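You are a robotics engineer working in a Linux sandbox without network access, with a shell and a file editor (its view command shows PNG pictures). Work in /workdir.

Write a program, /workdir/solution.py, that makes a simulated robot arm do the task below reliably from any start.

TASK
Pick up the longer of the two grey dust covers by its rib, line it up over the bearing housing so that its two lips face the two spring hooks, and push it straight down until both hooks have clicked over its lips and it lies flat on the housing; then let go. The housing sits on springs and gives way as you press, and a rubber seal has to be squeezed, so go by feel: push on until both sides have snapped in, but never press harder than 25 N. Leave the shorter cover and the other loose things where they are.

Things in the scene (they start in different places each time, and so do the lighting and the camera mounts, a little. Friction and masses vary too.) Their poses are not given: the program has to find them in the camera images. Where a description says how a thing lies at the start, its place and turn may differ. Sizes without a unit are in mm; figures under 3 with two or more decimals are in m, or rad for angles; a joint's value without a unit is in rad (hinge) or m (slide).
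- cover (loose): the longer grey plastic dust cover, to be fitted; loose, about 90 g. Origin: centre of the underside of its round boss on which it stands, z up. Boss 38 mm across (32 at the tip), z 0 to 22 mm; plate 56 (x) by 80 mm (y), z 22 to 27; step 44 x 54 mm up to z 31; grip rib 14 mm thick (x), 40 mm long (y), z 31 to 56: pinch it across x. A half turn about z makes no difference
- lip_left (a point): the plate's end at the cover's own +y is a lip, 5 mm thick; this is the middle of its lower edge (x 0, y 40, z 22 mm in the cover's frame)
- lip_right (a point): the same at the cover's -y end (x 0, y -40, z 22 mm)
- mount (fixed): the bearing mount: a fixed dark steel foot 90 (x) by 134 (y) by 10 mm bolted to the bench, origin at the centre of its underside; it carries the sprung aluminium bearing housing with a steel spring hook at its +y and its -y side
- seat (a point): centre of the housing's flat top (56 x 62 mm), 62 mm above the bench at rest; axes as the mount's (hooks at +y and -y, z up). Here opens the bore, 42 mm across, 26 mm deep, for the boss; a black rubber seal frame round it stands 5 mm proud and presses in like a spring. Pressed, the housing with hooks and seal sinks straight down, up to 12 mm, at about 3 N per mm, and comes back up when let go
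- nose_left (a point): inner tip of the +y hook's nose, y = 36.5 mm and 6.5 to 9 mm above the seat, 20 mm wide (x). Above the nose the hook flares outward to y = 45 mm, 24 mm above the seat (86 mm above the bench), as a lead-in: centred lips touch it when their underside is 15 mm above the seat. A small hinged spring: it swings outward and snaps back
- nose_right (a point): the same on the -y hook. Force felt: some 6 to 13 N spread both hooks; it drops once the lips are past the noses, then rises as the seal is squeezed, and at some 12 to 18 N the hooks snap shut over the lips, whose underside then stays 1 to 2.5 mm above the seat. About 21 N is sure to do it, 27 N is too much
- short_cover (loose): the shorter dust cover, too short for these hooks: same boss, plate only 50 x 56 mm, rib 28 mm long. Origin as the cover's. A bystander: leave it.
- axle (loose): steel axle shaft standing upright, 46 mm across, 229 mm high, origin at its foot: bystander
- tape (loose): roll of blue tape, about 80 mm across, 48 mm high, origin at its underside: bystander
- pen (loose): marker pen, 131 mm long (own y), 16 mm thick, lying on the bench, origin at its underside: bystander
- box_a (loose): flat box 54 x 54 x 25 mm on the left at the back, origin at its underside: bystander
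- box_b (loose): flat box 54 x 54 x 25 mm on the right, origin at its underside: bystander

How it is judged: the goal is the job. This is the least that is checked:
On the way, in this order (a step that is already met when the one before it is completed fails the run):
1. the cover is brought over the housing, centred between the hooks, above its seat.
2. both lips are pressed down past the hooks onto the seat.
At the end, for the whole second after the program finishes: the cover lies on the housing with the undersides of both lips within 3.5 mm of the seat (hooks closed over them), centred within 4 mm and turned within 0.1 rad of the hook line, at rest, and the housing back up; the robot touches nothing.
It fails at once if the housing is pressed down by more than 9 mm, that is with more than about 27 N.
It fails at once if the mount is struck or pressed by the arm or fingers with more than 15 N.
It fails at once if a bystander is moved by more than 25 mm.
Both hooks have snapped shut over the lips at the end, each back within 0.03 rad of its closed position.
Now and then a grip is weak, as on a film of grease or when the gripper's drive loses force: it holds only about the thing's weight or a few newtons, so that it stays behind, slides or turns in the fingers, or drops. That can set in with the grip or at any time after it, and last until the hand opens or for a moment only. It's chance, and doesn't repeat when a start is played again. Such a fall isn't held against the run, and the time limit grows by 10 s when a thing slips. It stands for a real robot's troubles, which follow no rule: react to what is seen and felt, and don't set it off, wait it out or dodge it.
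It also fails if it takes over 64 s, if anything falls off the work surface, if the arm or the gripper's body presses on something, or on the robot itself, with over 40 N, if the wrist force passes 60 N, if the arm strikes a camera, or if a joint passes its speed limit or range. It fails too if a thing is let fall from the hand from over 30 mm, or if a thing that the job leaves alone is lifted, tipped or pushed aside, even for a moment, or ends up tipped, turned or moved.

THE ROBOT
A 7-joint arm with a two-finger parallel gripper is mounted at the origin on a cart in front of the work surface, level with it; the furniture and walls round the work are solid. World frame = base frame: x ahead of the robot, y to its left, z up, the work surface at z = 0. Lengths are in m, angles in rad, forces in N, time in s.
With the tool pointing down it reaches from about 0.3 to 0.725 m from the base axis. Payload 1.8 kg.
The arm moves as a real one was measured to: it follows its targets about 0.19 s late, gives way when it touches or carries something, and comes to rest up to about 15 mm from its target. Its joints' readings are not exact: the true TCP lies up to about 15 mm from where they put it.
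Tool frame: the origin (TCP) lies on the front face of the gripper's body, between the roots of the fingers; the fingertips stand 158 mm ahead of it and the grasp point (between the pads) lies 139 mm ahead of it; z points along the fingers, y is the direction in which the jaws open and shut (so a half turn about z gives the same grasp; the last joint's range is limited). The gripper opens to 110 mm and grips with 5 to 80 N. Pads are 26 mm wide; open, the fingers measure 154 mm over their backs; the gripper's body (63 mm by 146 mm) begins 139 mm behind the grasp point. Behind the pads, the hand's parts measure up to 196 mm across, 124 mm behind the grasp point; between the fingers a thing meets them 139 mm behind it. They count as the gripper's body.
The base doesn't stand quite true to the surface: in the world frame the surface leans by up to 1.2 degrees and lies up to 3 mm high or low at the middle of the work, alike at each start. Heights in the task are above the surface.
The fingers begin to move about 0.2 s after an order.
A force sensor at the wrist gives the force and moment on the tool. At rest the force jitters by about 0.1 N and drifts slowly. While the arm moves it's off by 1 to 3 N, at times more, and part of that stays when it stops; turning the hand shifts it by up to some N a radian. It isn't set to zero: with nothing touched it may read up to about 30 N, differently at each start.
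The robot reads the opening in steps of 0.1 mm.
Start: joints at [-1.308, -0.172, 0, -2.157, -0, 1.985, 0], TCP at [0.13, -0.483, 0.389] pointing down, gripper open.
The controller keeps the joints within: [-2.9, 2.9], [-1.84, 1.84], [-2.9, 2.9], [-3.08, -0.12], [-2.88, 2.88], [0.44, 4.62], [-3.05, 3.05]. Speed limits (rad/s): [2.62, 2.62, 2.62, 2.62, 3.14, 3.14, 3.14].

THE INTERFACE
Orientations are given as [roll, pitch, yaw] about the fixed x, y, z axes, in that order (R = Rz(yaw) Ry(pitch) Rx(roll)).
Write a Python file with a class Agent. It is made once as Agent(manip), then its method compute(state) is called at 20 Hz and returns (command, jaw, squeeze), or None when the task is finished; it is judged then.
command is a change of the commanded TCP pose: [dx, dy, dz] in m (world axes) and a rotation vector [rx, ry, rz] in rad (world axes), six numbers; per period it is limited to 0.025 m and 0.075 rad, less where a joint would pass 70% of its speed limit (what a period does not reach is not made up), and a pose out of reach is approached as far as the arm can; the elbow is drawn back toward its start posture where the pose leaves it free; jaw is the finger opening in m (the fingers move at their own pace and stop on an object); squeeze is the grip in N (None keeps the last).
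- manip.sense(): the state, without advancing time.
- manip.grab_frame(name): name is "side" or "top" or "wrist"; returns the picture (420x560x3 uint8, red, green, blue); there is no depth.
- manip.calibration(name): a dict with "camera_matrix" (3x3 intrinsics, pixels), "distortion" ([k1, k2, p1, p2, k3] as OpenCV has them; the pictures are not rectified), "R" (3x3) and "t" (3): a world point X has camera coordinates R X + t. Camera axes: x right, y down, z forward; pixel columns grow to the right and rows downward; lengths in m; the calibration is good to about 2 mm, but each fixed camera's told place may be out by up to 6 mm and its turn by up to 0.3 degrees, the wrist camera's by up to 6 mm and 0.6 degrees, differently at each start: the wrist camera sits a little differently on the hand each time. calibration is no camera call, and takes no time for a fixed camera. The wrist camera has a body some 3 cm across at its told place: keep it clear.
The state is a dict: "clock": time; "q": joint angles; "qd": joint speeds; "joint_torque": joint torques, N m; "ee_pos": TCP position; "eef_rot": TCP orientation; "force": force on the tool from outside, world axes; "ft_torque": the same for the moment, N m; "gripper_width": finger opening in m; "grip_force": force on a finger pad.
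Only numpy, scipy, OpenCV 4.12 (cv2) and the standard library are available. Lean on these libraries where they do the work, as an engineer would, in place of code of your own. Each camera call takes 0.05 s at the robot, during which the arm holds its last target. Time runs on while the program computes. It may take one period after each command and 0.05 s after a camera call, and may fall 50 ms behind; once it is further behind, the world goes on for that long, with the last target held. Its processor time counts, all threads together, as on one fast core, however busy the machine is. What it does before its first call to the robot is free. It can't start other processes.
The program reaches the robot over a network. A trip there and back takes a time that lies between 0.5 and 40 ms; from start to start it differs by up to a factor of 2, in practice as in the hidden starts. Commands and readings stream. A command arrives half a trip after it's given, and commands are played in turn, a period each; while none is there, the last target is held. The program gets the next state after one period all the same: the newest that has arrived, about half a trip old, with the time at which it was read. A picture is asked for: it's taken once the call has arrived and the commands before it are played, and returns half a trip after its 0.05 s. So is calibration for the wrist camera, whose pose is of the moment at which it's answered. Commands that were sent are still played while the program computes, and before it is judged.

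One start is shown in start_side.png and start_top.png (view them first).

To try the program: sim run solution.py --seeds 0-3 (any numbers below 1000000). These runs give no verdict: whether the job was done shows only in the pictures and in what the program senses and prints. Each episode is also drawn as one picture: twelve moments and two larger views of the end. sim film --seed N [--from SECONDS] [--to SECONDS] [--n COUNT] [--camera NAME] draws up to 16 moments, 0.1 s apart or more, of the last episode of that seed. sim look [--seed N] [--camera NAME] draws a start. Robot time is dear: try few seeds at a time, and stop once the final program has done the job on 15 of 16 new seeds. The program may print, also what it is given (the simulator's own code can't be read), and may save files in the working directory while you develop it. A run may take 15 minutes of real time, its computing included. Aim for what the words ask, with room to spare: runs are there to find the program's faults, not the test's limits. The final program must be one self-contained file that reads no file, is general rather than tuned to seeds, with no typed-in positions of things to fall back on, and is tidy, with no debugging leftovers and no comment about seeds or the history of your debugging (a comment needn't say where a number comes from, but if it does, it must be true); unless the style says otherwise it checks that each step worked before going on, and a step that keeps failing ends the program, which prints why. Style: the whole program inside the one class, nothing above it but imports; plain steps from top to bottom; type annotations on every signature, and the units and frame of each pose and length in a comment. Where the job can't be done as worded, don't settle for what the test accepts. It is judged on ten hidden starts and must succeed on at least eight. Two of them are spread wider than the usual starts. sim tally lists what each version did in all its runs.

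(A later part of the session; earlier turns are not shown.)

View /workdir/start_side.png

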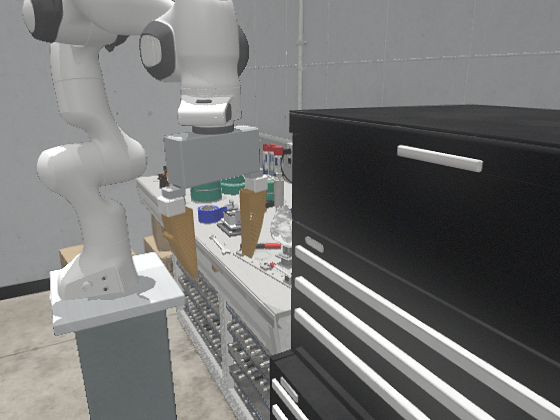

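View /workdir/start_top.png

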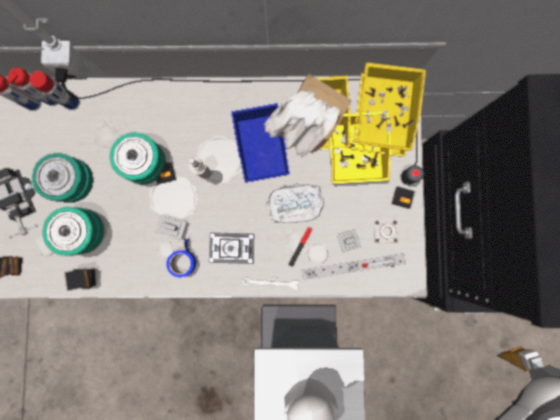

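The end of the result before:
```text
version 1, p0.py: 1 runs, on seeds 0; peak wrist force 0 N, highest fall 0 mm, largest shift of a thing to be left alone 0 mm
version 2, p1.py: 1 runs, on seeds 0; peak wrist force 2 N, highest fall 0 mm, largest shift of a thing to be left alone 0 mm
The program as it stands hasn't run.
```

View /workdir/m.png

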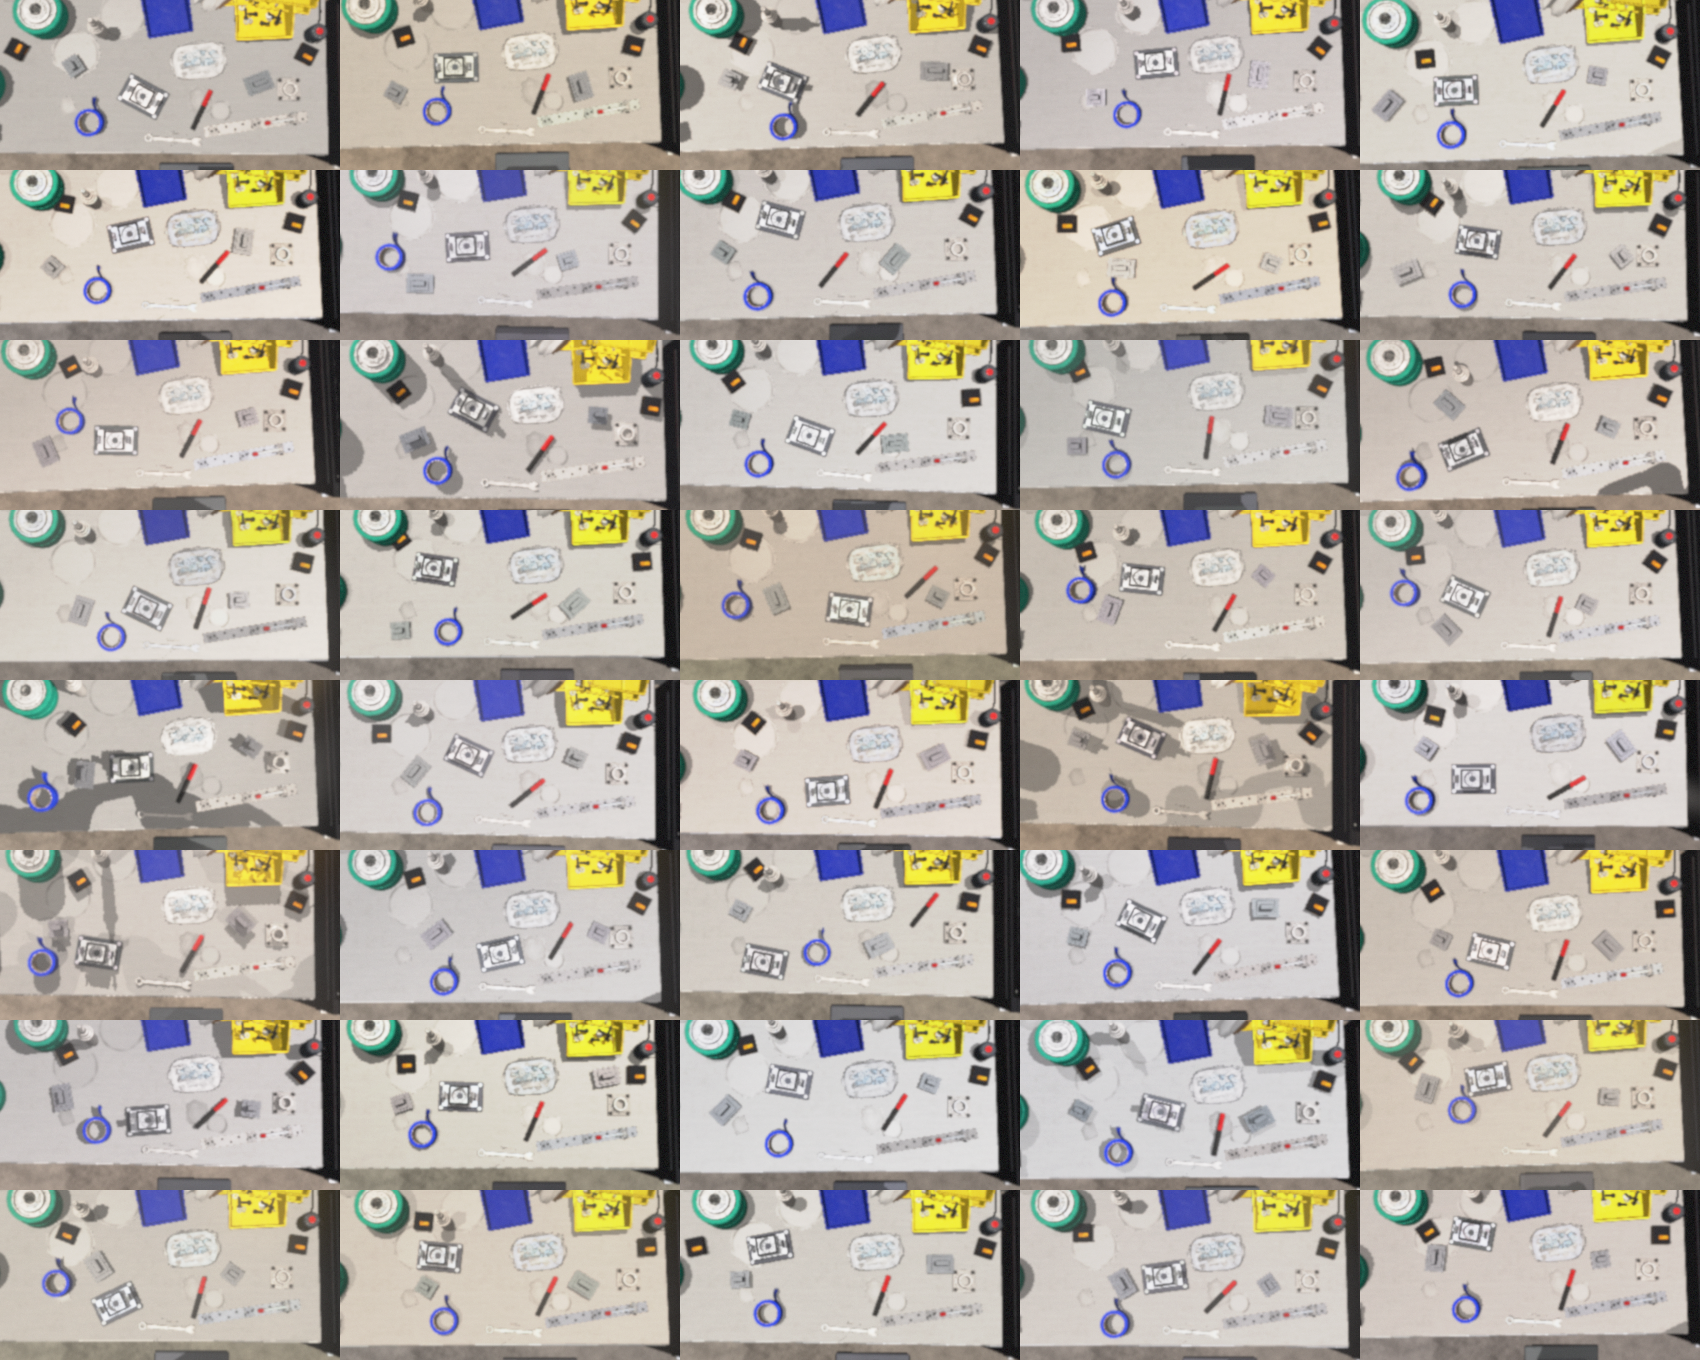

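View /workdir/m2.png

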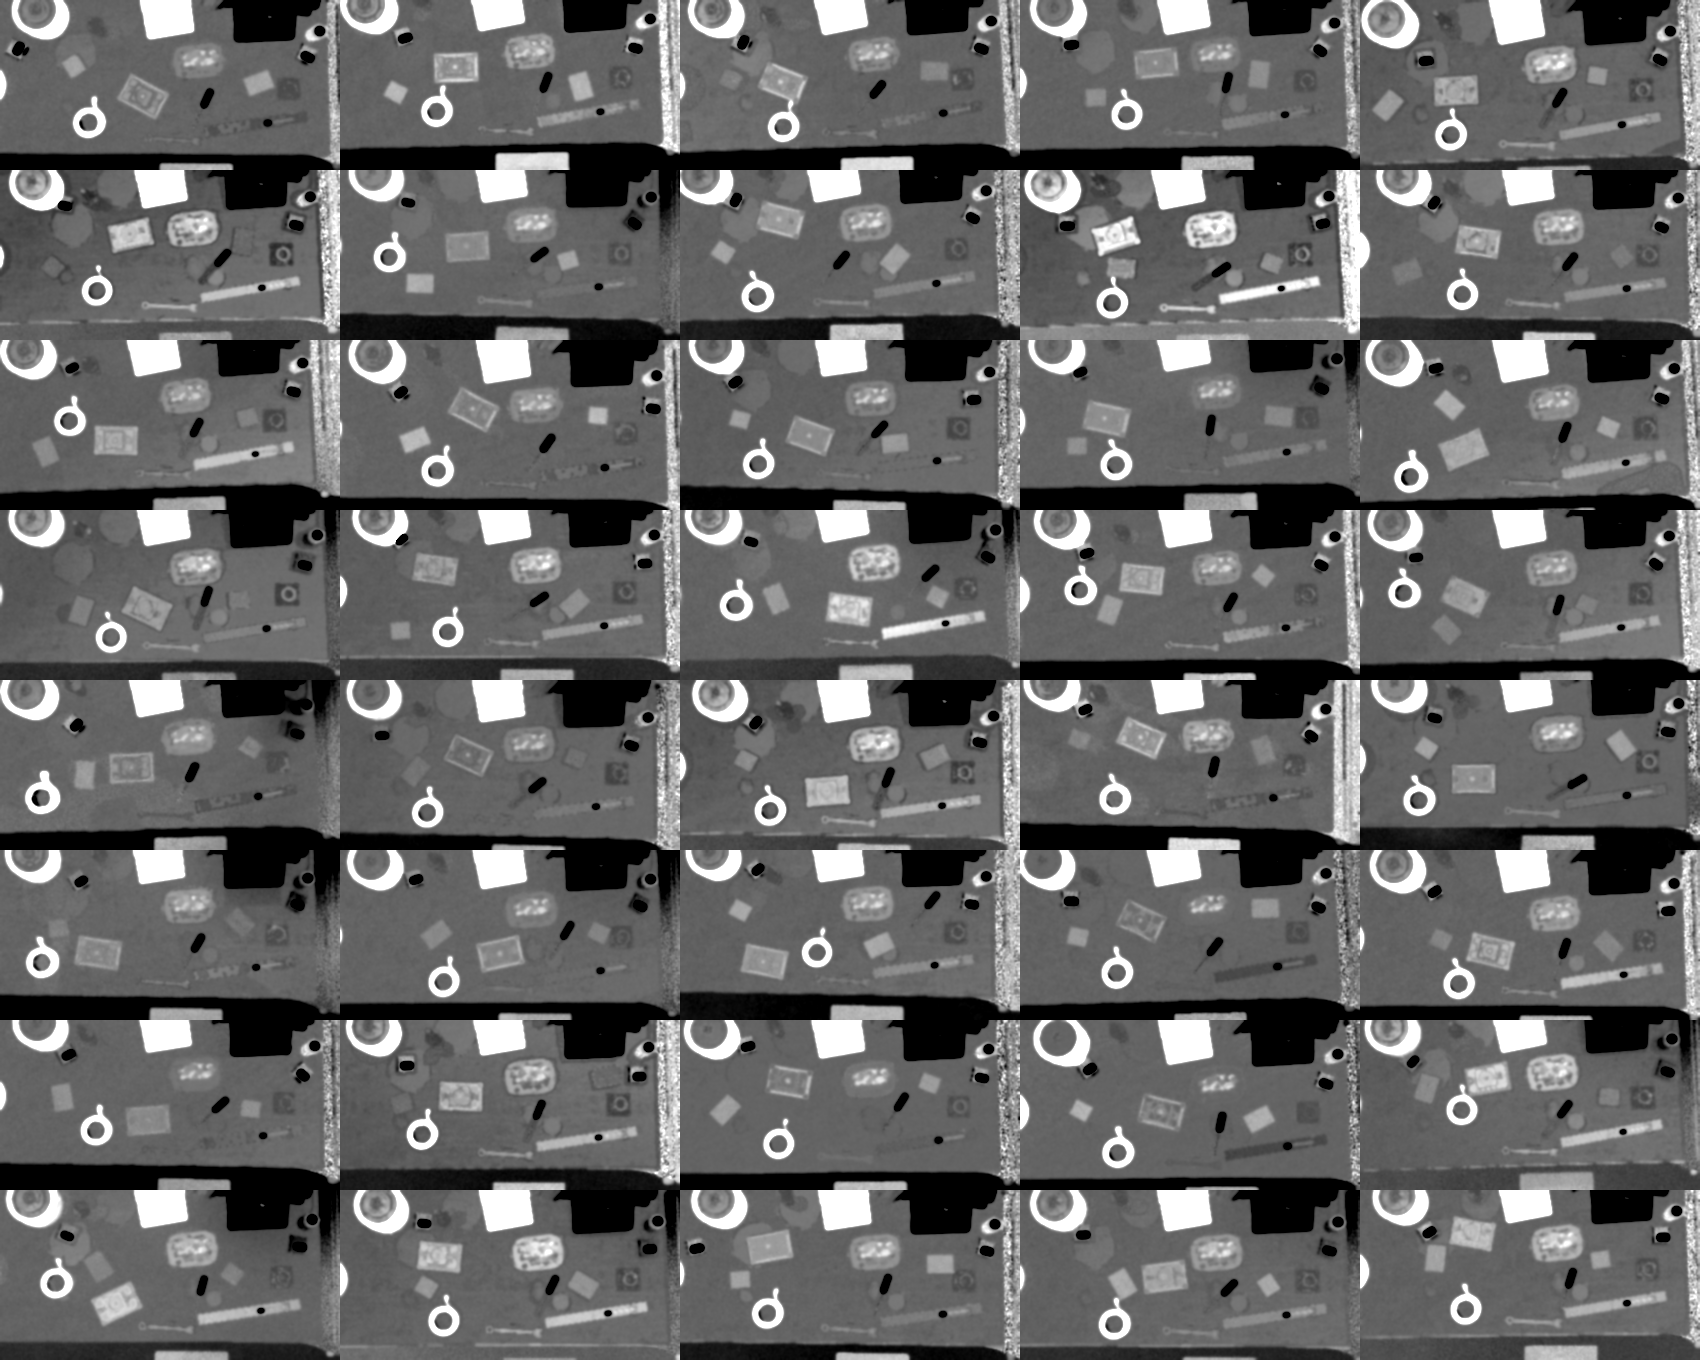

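```bash
cd /workdir; cat > v1.py <<'E'
import pickle,cv2,numpy as np,time,sys
cv2.setNumThreads(1)
l,s=pickle.load(open('d/p1.pkl','rb'))
cal=s[0][2]
def proj(c,P):
    X=P@c['R'].T+c['t']; u=X[...,:2]/X[...,2:]; k=c['distortion'][0]; K=c['camera_matrix']
    return (u*(1+k*(u**2).sum(-1,keepdims=True))*K[0,0]+K[:2,2])
def plan(im,c,cen,half,z,res):
    xs=cen[0]+np.arange(-half[0],half[0],res); ys=cen[1]+np.arange(-half[1],half[1],res)
    X,Y=np.meshgrid(xs,ys); P=np.dstack([X,Y,np.full_like(X,z)])
    return cv2.remap(im,proj(c,P).astype(np.float32),None,cv2.INTER_LINEAR,borderMode=cv2.BORDER_REPLICATE),P
if __name__=='__main__':
    o=[]
    for i,z in ((7,.067),(8,.067),(7,.01)):
        p,_=plan(s[i][1],s[i][2],(.475,.2),(.085,.085),z,.0003); o.append(p[...,::-1])
    t=[plan(cv2.imread(f'top/{i}.png'),cal,c,(.085,.085),z,.0003)[0] for i,c,z in ((0,(.475,.2),.04),(0,(.515,-.14),.027),(0,(.564,.407),.027))]
    f=[cv2.resize(s[i][1][225:295,x:x+70,::-1],o[0].shape[:2],interpolation=cv2.INTER_NEAREST) for i,x in ((3,150),(3,325),(5,235))]
    cv2.imwrite('m.png',np.vstack([np.hstack(o),np.hstack(t),np.hstack(f)]))
    print(s[3][1][260,180],s[3][1][260,360],s[3][1][300,100],s[3][1][300,400])
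E
python3 v1.py
```

View /workdir/m.png

```text
[85 66 35] [82 64 33] [90 69 36] [85 65 35]
```

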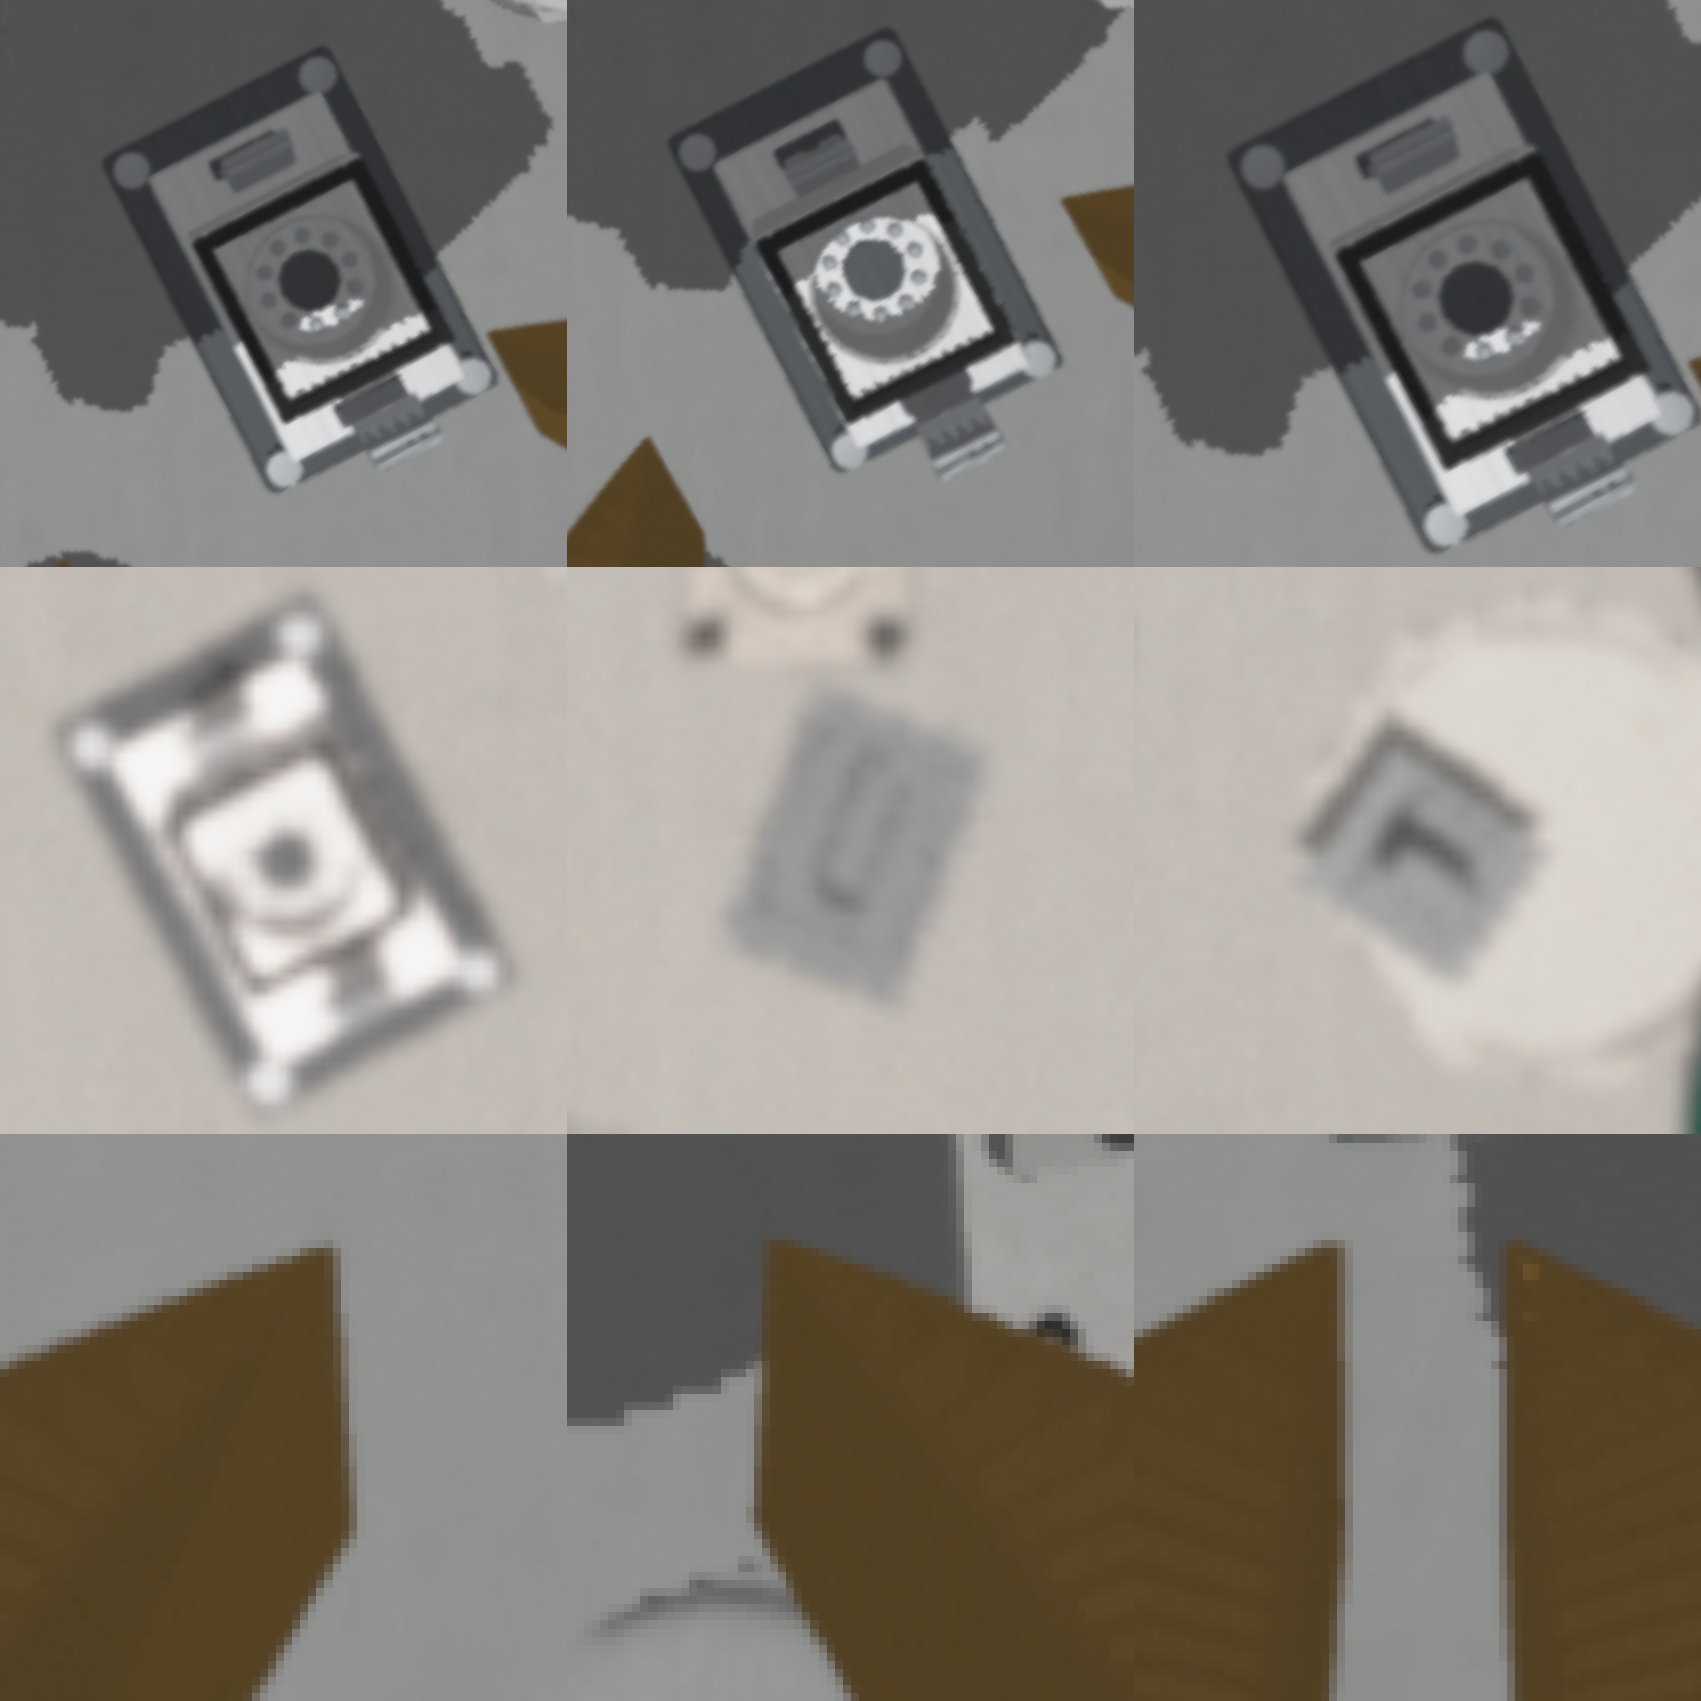

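```bash
cd /workdir; cat > v2.py <<'E'
from v1 import *
def feats(im):
    f=np.log(im.astype(np.float32)+5)
    return cv2.transform(f,np.array([[1/3,1/3,1/3],[-4,0,4],[-3,6,-3]],np.float32))
def search(im,c,cen,half,z,res,scorer,step,n):
    p,P=plan(feats(im),c,cen,half,z,res)
    p=p-np.median(p[::4,::4].reshape(-1,3),axis=0).astype(np.float32)
    h,w=p.shape[:2]; best=np.full((h,w),-1,np.float32); ang=np.zeros((h,w))
    for a in np.arange(0,180,step):
        M=cv2.getRotationMatrix2D((w/2,h/2),a,1); size=np.abs(M[:,:2])@[w,h]; M[:,2]+=(size-[w,h])/2
        r=cv2.warpAffine(p,M,size.astype(int))
        sc=cv2.warpAffine(scorer(r,res),M,(w,h),flags=cv2.INTER_LINEAR|cv2.WARP_INVERSE_MAP)
        ang[sc>best]=a; best=np.maximum(best,sc)
    out=[]
    for i in range(n):
        _,v,_,(u,r)=cv2.minMaxLoc(best); out.append((v,*P[r,u],np.radians(ang[r,u]))); cv2.circle(best,(u,r),int(.04/res),-1,-1)
    return out
def shift(a,dx,dy): return cv2.warpAffine(a,np.float32([[1,0,-dx],[0,1,-dy]]),a.shape[1::-1])
def norm(a): return np.sqrt(cv2.transform(a*a,np.ones((1,3),np.float32)))
def cover(r,res):
    w,l=.056/res,.08/res
    gx=cv2.blur(cv2.Sobel(r,-1,1,0,ksize=1),(1,int(l*.45)*2+1)); gy=cv2.blur(cv2.Sobel(r,-1,0,1,ksize=1),(int(w*.45)*2+1,1))
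    mx,my=norm(gx),norm(gy); mx/=mx+.15; my/=my+.15
    sides=shift(mx,w/2,0)*shift(mx,-w/2,0)*shift(my,0,l/2)*shift(my,0,-l/2)
    k=(int(w*.42)*2+1,int(l*.44)*2+1)
    m=cv2.blur(r,k); sd=np.sqrt(np.maximum(cv2.blur(r*r,k)-m*m,0))
    odd=(sd[...,0]/.35)**2+(sd[...,1]**2+sd[...,2]**2)/.15**2+((m[...,0]+.25)/.6)**2+((m[...,1]-.25)**2+m[...,2]**2)/.8**2
    return sides**.25*np.exp(-odd/2)
def mount(r,res):
    t=np.full((156,112),1,np.float32)
    for w,l,v in ((90,134,0),(66,108,1.3),(57,62,0),(47,52,1.3),(18,18,.2)):
        t[78-l//2:78+l//2,56-w//2:56+w//2]=v
    t=cv2.resize(cv2.GaussianBlur(t,(0,0),2.5),(int(.056/res)*2+1,int(.078/res)*2+1),interpolation=cv2.INTER_AREA)
    a,b=t.shape[0]//2,t.shape[1]//2
    return cv2.copyMakeBorder(cv2.matchTemplate(np.ascontiguousarray(r[...,0]),t,cv2.TM_CCOEFF_NORMED),a,a,b,b,cv2.BORDER_CONSTANT)
def draw(im,c,p,w,l,col):
    _,x,y,z,a=p; R=np.array([[np.cos(a),-np.sin(a),0],[np.sin(a),np.cos(a),0],[0,0,1]])
    q=proj(c,np.array([[w,l,0],[-w,l,0],[-w,-l,0],[w,-l,0]])/2@R.T+[x,y,z]); cv2.polylines(im,[np.int32(q*16)],True,col,1,cv2.LINE_AA,4)
if __name__=='__main__':
  o=[]
  for i in range(40):
    im=cv2.imread(f'top/{i}.png'); t0=time.time()
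    m=search(im[...,::-1],cal,(.5,.1),(.25,.55),.035,.004,mount,6,2); t1=time.time()
    cs=search(im[...,::-1],cal,(.5,.1),(.25,.55),.027,.003,cover,6,3)
    print(i,np.round([x[0] for x in m],2),np.round(m[0][1:],2),np.round([x[0] for x in cs],2),np.round(cs[0][1:],2),round(t1-t0,2),round(time.time()-t1,2))
    draw(im,cal,m[0],.09,.134,(255,0,0))
    draw(im,cal,cs[0],.056,.08,(0,0,255));draw(im,cal,cs[1],.056,.08,(0,200,0))
    o.append(im[140:310,100:440])
  cv2.imwrite('m.png',np.vstack([np.hstack(o[i:i+5]) for i in range(0,40,5)]))
E
python3 v2.py
```

View /workdir/m.png

```text
0 [0.63 0.39] [0.48 0.2  0.04 2.62] [0.54 0.43 0.42] [ 0.52 -0.14  0.03  0.31] 0.09 0.28
1 [0.6  0.39] [0.56 0.29 0.04 0.  ] [0.54 0.44 0.42] [ 0.51 -0.09  0.03  1.88] 0.07 0.3
2 [0.35 0.34] [0.44 0.03 0.04 0.84] [0.52 0.48 0.44] [0.71 0.42 0.03 1.68] 0.07 0.29
3 [0.66 0.4 ] [0.57 0.23 0.04 0.1 ] [0.46 0.45 0.43] [0.72 0.53 0.03 2.93] 0.07 0.3
4 [0.51 0.39] [0.49 0.35 0.04 0.  ] [0.54 0.47 0.45] [0.45 0.54 0.03 0.94] 0.07 0.31
5 [0.57 0.41] [0.57 0.24 0.04 0.21] [0.47 0.45 0.42] [0.57 0.26 0.03 0.21] 0.07 0.29
6 [0.58 0.39] [0.53 0.25 0.04 0.1 ] [0.55 0.46 0.46] [0.42 0.39 0.03 0.  ] 0.07 0.3
7 [0.57 0.37] [0.61 0.33 0.04 2.93] [0.53 0.48 0.46] [ 0.5  -0.01  0.03  0.84] 0.07 0.29
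8 [0.49 0.41] [0.57 0.35 0.04 0.31] [0.49 0.41 0.4 ] [0.47 0.33 0.03 0.  ] 0.07 0.3
9 [0.49 0.39] [0.55 0.28 0.04 3.04] [0.46 0.45 0.45] [0.7  0.38 0.03 2.72] 0.07 0.3
10 [0.68 0.36] [0.46 0.28 0.04 0.  ] [0.49 0.47 0.43] [0.43 0.49 0.03 1.99] 0.07 0.29
11 [0.54 0.39] [0.56 0.23 0.04 2.62] [0.52 0.5  0.48] [0.47 0.41 0.03 0.42] 0.07 0.3
12 [0.72 0.39] [0.48 0.24 0.04 2.83] [0.52 0.49 0.47] [ 0.46 -0.01  0.03  0.1 ] 0.07 0.29
13 [0.53 0.39] [0.53 0.37 0.04 2.93] [0.5  0.47 0.44] [0.45 0.4  0.03 1.57] 0.07 0.29
14 [0.55 0.38] [0.44 0.32 0.04 0.42] [0.57 0.51 0.44] [0.57 0.36 0.03 2.41] 0.07 0.29
15 [0.64 0.46] [0.47 0.19 0.04 2.72] [0.48 0.46 0.43] [0.47 0.2  0.03 1.15] 0.07 0.29
16 [0.4  0.39] [0.59 0.35 0.04 3.04] [0.48 0.47 0.45] [ 0.48 -0.07  0.03  0.73] 0.07 0.3
17 [0.72 0.39] [0.47 0.13 0.04 3.04] [0.51 0.48 0.41] [ 0.63 -0.11  0.03  1.15] 0.07 0.31
18 [0.51 0.4 ] [0.56 0.27 0.04 3.04] [0.52 0.49 0.48] [0.47 0.36 0.03 1.26] 0.07 0.31
19 [0.66 0.39] [0.51 0.32 0.04 2.72] [0.46 0.46 0.43] [0.41 0.37 0.03 2.41] 0.07 0.3
20 [0.59 0.42] [0.5  0.24 0.04 0.  ] [0.57 0.43 0.42] [ 0.71 -0.01  0.03  1.68] 0.07 0.31
21 [0.6  0.38] [0.54 0.25 0.04 2.72] [0.44 0.44 0.42] [ 0.59 -0.28  0.03  1.78] 0.07 0.31
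22 [0.55 0.42] [0.43 0.19 0.04 0.  ] [0.52 0.47 0.46] [ 0.54 -0.13  0.03  0.42] 0.07 0.3
23 [0.5  0.35] [0.59 0.27 0.04 2.72] [0.47 0.46 0.4 ] [0.63 0.18 0.03 2.62] 0.07 0.31
24 [0.55 0.4 ] [0.47 0.29 0.04 0.  ] [0.5 0.5 0.5] [ 0.57 -0.15  0.03  2.2 ] 0.07 0.31
25 [0.51 0.37] [0.45 0.34 0.04 3.04] [0.5  0.45 0.43] [0.36 0.48 0.03 0.  ] 0.07 0.31
26 [0.63 0.4 ] [0.45 0.15 0.04 0.21] [0.47 0.46 0.43] [0.45 0.17 0.03 0.21] 0.07 0.3
27 [0.48 0.38] [0.43 0.38 0.04 2.93] [0.51 0.5  0.5 ] [ 0.62 -0.17  0.03  1.78] 0.07 0.29
28 [0.62 0.39] [0.55 0.27 0.04 2.72] [0.49 0.48 0.46] [ 0.59 -0.1   0.03  0.  ] 0.07 0.3
29 [0.71 0.39] [0.46 0.24 0.04 2.93] [0.44 0.42 0.41] [ 0.48 -0.11  0.03  2.3 ] 0.07 0.3
30 [0.53 0.37] [0.47 0.19 0.04 0.  ] [0.5  0.46 0.43] [0.46 0.19 0.03 1.68] 0.07 0.32
31 [0.46 0.42] [0.53 0.27 0.04 0.  ] [0.51 0.45 0.44] [0.69 0.41 0.03 0.42] 0.07 0.3
32 [0.51 0.39] [0.58 0.31 0.04 2.93] [0.52 0.46 0.45] [0.49 0.49 0.03 0.84] 0.07 0.3
33 [0.58 0.37] [0.49 0.21 0.04 2.93] [0.52 0.48 0.46] [ 0.47 -0.08  0.03  0.52] 0.07 0.31
34 [0.59 0.4 ] [0.59 0.25 0.04 0.21] [0.45 0.41 0.4 ] [0.56 0.43 0.03 1.26] 0.07 0.3
35 [0.53 0.4 ] [0.43 0.28 0.04 0.42] [0.45 0.42 0.42] [0.42 0.29 0.03 1.99] 0.08 0.35
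36 [0.44 0.41] [ 0.43 -0.02  0.04  1.15] [0.49 0.45 0.4 ] [ 0.48 -0.1   0.03  2.62] 0.07 0.29
37 [0.42 0.4 ] [ 0.44 -0.01  0.04  1.26] [0.56 0.55 0.51] [ 0.54 -0.15  0.03  0.  ] 0.07 0.29
38 [0.55 0.4 ] [0.51 0.2  0.04 0.1 ] [0.52 0.47 0.39] [0.48 0.32 0.03 2.09] 0.07 0.29
39 [0.47 0.43] [0.63 0.3  0.04 2.93] [0.51 0.48 0.46] [0.56 0.4  0.03 1.57] 0.07 0.3
```

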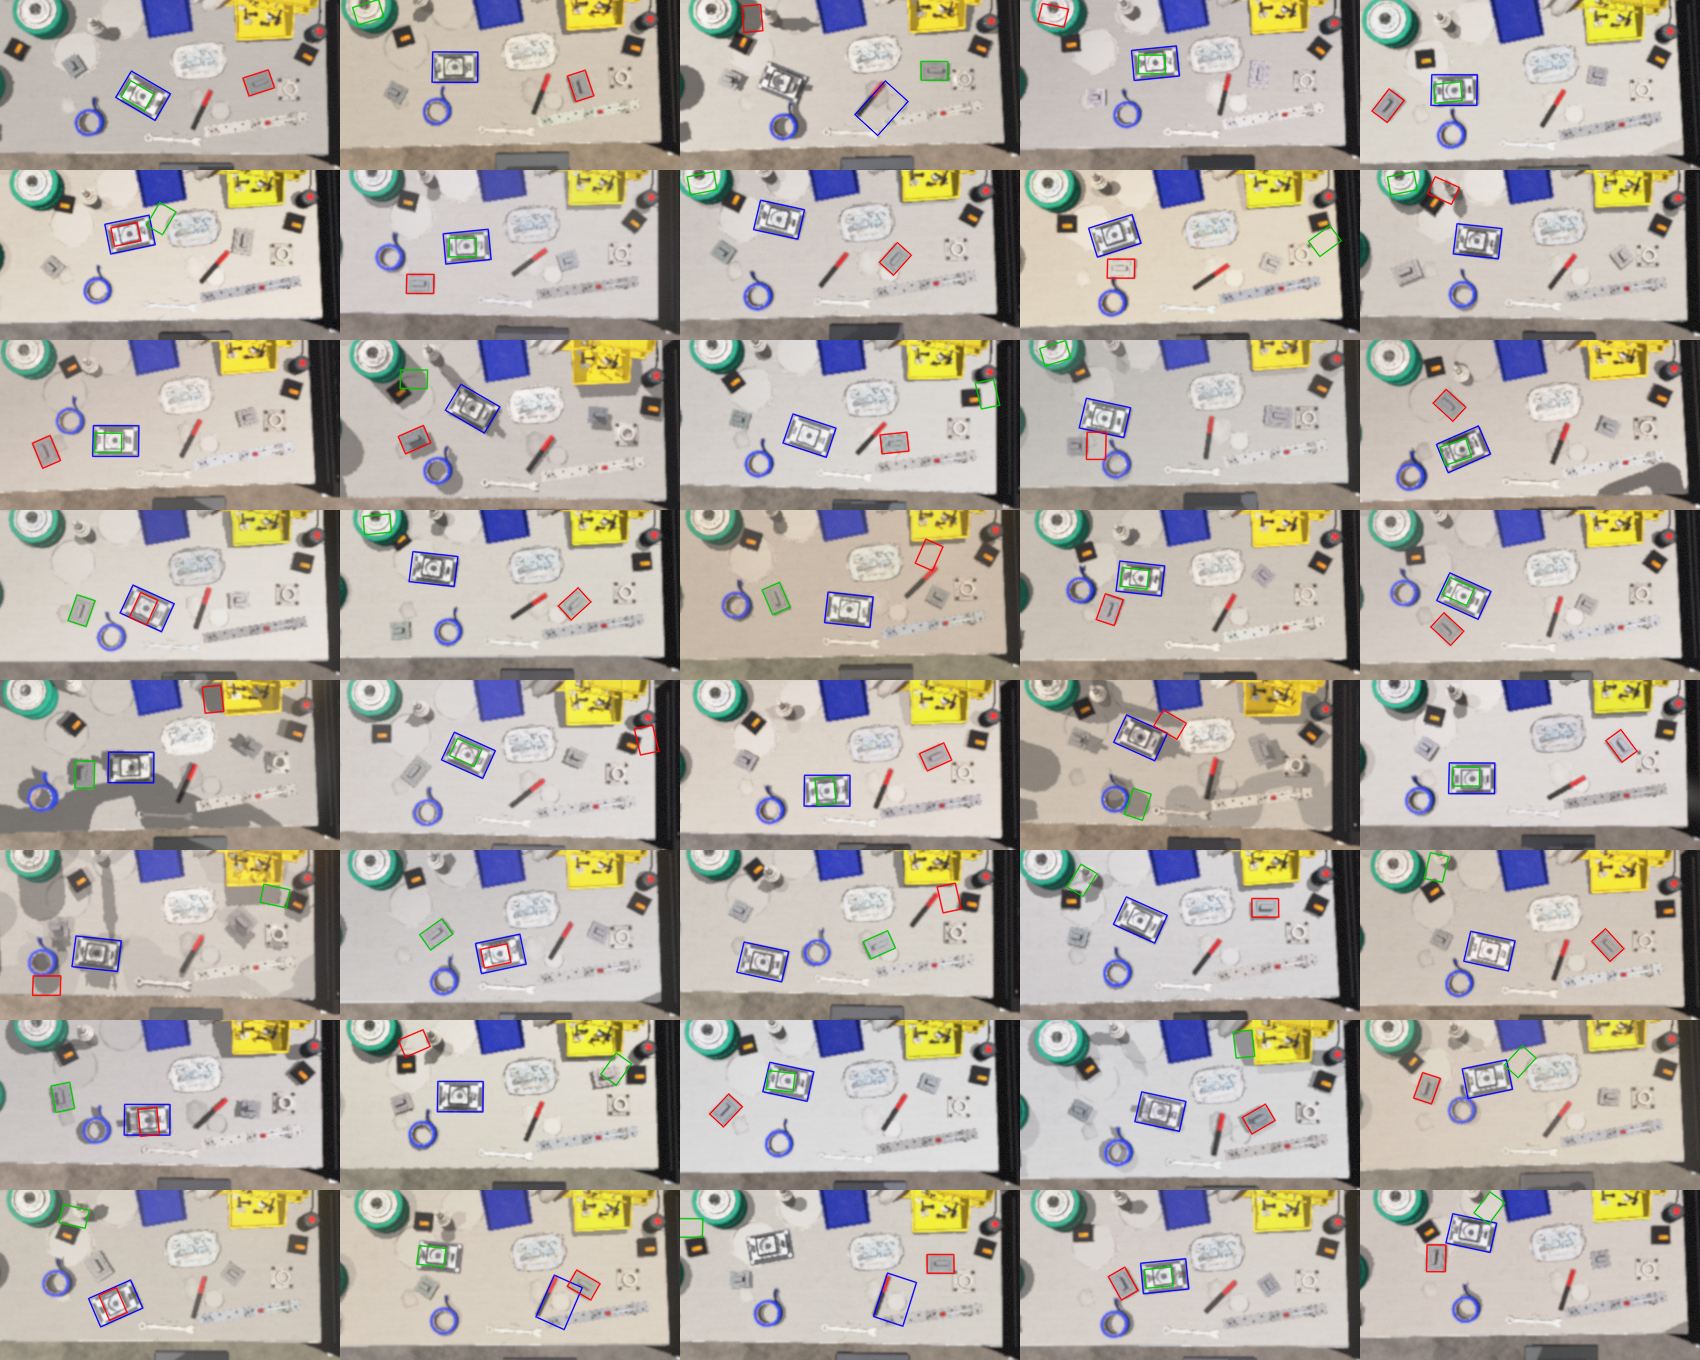

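```bash
cd /workdir; cat > v3.py <<'E'
from v2 import *
import v2
def odd(x): return int(x/2)*2+1
def steps(r,w,l,band):
    """inside minus outside for four sides"""
    bx=cv2.blur(r,(odd(band*1.4),odd(l*.9))); by=cv2.blur(r,(odd(w*.9),odd(band*1.4)))
    return [shift(bx,s*(w/2-band),0)-shift(bx,s*(w/2+band),0) for s in(1,-1)]+[shift(by,0,s*(l/2-band))-shift(by,0,s*(l/2+band)) for s in(1,-1)]
def dot(a,b): return cv2.transform(a*b,np.ones((1,3),np.float32))
def cover(r,res):
    w,l=.056/res,.08/res
    k=(odd(w*.85),odd(l*.88))
    m=cv2.blur(r,k); var=np.maximum(cv2.blur(r*r,k)-m*m,0)
    r=r*(cv2.dilate(cv2.transform(r*r,np.float32([[0,1,1]])),np.ones((3,3)))<.8)[...,None]
    r=np.clip(r,np.float32([-.2,-9,-9]),9)*np.float32([.7,1,1]); mm=cv2.blur(r,k)
    u=mm/(norm(mm)+1e-3)[...,None]
    st=[np.maximum(dot(d,u),0) for d in steps(r,w,l,.004/res)]
    st=[d/(d+.1) for d in st]
    bad=var[...,0]/.35**2+(var[...,1]+var[...,2])/.12**2+((m[...,0]+.25)/.8)**2+((m[...,1]-.25)**2+m[...,2]**2)/.8**2
    return (st[0]*st[1]*st[2]*st[3])**.25*np.exp(-bad/2)
def mount(r,res):
    r=r*(cv2.dilate(cv2.transform(r*r,np.float32([[0,1,1]])),np.ones((3,3)))<1.5)[...,None]
    g=cv2.transform(r,np.float32([[-.5,1,0]]))
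    st=[np.maximum(d,0) for d in steps(g,.09/res,.134/res,.005/res)]
    st=[d/(d+.3) for d in st]
    k=(odd(.07/res),odd(.11/res)); L=r[...,0]; var=np.maximum(cv2.blur(L*L,k)-cv2.blur(L,k)**2,0)
    return (st[0]*st[1]*st[2]*st[3])**.25*var/(var+.02)
if __name__=='__main__':
  o=[]
  for i in range(40):
    im=cv2.imread(f'top/{i}.png'); t0=time.time()
    m=search(im[...,::-1],cal,(.5,.1),(.25,.55),.01,.004,mount,6,2); t1=time.time()
    cs=search(im[...,::-1],cal,(.5,.1),(.25,.55),.027,.003,cover,7.5,5)
    cs=[c for c in cs if np.hypot(c[1]-m[0][1],c[2]-m[0][2])>.07]
    print(i,np.round([x[0] for x in m],2),np.round(m[0][1:],2),np.round([x[0] for x in cs],2),np.round(cs[0][1:],2),round(t1-t0,2),round(time.time()-t1,2))
    draw(im,cal,m[0],.09,.134,(255,0,0))
    draw(im,cal,cs[0],.056,.08,(0,0,255));draw(im,cal,cs[1],.056,.08,(0,200,0))
    o.append(im[140:310,100:440])
  cv2.imwrite('m.png',np.vstack([np.hstack(o[i:i+5]) for i in range(0,40,5)]))
E
python3 v3.py
```

View /workdir/m.png

```text
0 [0.49 0.39] [ 0.68 -0.33  0.01  1.57] [0.67 0.3  0.29 0.29 0.28] [ 0.52 -0.14  0.03  0.39] 0.29 0.75
1 [0.55 0.52] [ 0.35 -0.39  0.01  0.  ] [0.65 0.45 0.41 0.31 0.31] [ 0.51 -0.09  0.03  1.83] 0.25 0.65
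2 [0.42 0.41] [0.52 0.32 0.01 2.83] [0.54 0.34 0.33 0.32] [ 0.55 -0.13  0.03  0.  ] 0.16 0.56
3 [0.46 0.42] [ 0.69 -0.32  0.01  1.36] [0.55 0.32 0.3  0.3  0.3 ] [ 0.54 -0.08  0.03  1.44] 0.16 0.56
4 [0.62 0.53] [ 0.68 -0.41  0.01  1.57] [0.64 0.35 0.33 0.31 0.29] [0.45 0.54 0.03 0.92] 0.15 0.57
5 [0.61 0.59] [ 0.68 -0.41  0.01  1.57] [0.4  0.36 0.36 0.34 0.28] [ 0.55 -0.09  0.03  1.44] 0.16 0.55
6 [0.31 0.23] [0.53 0.25 0.01 0.  ] [0.67 0.36 0.33 0.33] [0.42 0.39 0.03 0.  ] 0.16 0.57
7 [0.57 0.55] [ 0.52 -0.38  0.01  0.  ] [0.64 0.35 0.34 0.32 0.32] [ 0.5  -0.01  0.03  0.92] 0.22 0.61
8 [0.63 0.61] [ 0.48 -0.41  0.01  1.57] [0.61 0.47 0.37 0.36 0.34] [0.47 0.33 0.03 3.01] 0.16 0.57
9 [0.55 0.53] [ 0.53 -0.39  0.01  1.57] [0.42 0.34 0.33 0.32 0.31] [0.46 0.48 0.03 0.39] 0.16 0.56
10 [0.47 0.47] [ 0.69 -0.29  0.01  1.36] [0.6  0.46 0.41 0.35 0.33] [0.43 0.49 0.03 1.96] 0.16 0.59
11 [0.43 0.39] [ 0.69 -0.34  0.01  1.26] [0.62 0.31 0.29 0.29 0.26] [0.47 0.41 0.03 0.39] 0.16 0.62
12 [0.58 0.57] [ 0.41 -0.39  0.01  0.  ] [0.61 0.31 0.31 0.29 0.29] [ 0.46 -0.01  0.03  0.13] 0.15 0.58
13 [0.31 0.27] [0.53 0.37 0.01 2.93] [0.57 0.35 0.3  0.3 ] [ 0.54 -0.14  0.03  3.01] 0.17 0.65
14 [0.5  0.43] [ 0.7  -0.34  0.01  0.  ] [0.69 0.31 0.31 0.28 0.28] [0.57 0.36 0.03 2.36] 0.21 0.61
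15 [0.26 0.25] [ 0.67 -0.41  0.01  0.52] [0.57 0.34 0.32 0.32 0.31] [0.46 0.38 0.03 1.31] 0.25 0.55
16 [0.61 0.59] [ 0.42 -0.41  0.01  1.57] [0.59 0.33 0.3  0.3  0.29] [ 0.48 -0.07  0.03  0.79] 0.15 0.54
17 [0.35 0.27] [0.47 0.13 0.01 0.  ] [0.61 0.38 0.36 0.34 0.34] [0.5  0.34 0.03 1.96] 0.15 0.52
18 [0.51 0.43] [ 0.68 -0.33  0.01  1.57] [0.64 0.32 0.32 0.31 0.29] [0.47 0.36 0.03 1.18] 0.14 0.52
19 [0.56 0.53] [ 0.48 -0.39  0.01  0.  ] [0.57 0.33 0.32 0.32 0.31] [0.41 0.37 0.03 2.36] 0.15 0.51
20 [0.38 0.27] [0.5  0.24 0.01 0.  ] [0.52 0.52 0.4  0.39 0.38] [0.48 0.38 0.03 1.44] 0.14 0.52
21 [0.61 0.58] [ 0.32 -0.38  0.01  0.  ] [0.49 0.34 0.32 0.32 0.31] [0.49 0.4  0.03 0.92] 0.15 0.52
22 [0.57 0.54] [ 0.68 -0.4   0.01  1.57] [0.62 0.43 0.31 0.31 0.3 ] [ 0.54 -0.13  0.03  0.39] 0.15 0.51
23 [0.45 0.41] [ 0.7  -0.31  0.01  0.  ] [0.45 0.45 0.41 0.34 0.33] [ 0.55 -0.1   0.03  1.83] 0.15 0.52
24 [0.58 0.55] [ 0.57 -0.4   0.01  1.57] [0.63 0.37 0.33 0.32 0.32] [ 0.57 -0.15  0.03  2.23] 0.15 0.52
25 [0.32 0.28] [0.46 0.34 0.01 3.04] [0.43 0.4  0.39 0.38 0.37] [ 0.55 -0.09  0.03  2.36] 0.15 0.52
26 [0.31 0.28] [0.46 0.15 0.01 0.21] [0.58 0.31 0.31] [0.51 0.34 0.03 0.65] 0.14 0.51
27 [0.53 0.48] [ 0.69 -0.38  0.01  0.  ] [0.63 0.4  0.35 0.34 0.32] [0.48 0.04 0.03 0.39] 0.15 0.51
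28 [0.61 0.55] [ 0.33 -0.39  0.01  0.  ] [0.55 0.31 0.3  0.29 0.28] [ 0.59 -0.1   0.03  0.  ] 0.14 0.51
29 [0.53 0.51] [ 0.52 -0.38  0.01  1.57] [0.55 0.36 0.35 0.3  0.3 ] [ 0.48 -0.11  0.03  2.36] 0.14 0.5
30 [0.51 0.48] [ 0.71 -0.34  0.01  0.  ] [0.57 0.37 0.31 0.29 0.29] [0.53 0.44 0.03 1.7 ] 0.14 0.49
31 [0.68 0.67] [ 0.33 -0.39  0.01  0.  ] [0.41 0.33 0.33 0.31 0.3 ] [ 0.6  -0.16  0.03  0.13] 0.14 0.49
32 [0.67 0.54] [ 0.71 -0.39  0.01  0.  ] [0.63 0.3  0.3  0.3  0.29] [0.5  0.49 0.03 0.79] 0.14 0.49
33 [0.52 0.48] [ 0.33 -0.41  0.01  1.57] [0.64 0.34 0.3  0.3  0.26] [ 0.47 -0.08  0.03  0.52] 0.14 0.47
34 [0.3  0.26] [0.59 0.25 0.01 0.21] [0.55 0.37 0.34] [0.56 0.43 0.03 1.31] 0.14 0.47
35 [0.32 0.27] [0.43 0.28 0.01 0.42] [0.43 0.32 0.32 0.32] [0.54 0.33 0.03 2.23] 0.14 0.5
36 [0.38 0.32] [0.57 0.33 0.01 0.  ] [0.61 0.28 0.28] [ 0.48 -0.1   0.03  2.62] 0.14 0.5
37 [0.51 0.49] [ 0.63 -0.32  0.01  1.57] [0.68 0.38 0.34 0.33 0.31] [ 0.54 -0.15  0.03  0.  ] 0.14 0.48
38 [0.33 0.28] [0.51 0.2  0.01 0.1 ] [0.64 0.38 0.34 0.31 0.3 ] [0.48 0.32 0.03 2.09] 0.14 0.48
39 [0.63 0.56] [ 0.59 -0.39  0.01  1.57] [0.62 0.39 0.36 0.33 0.32] [0.56 0.41 0.03 1.44] 0.14 0.48
```

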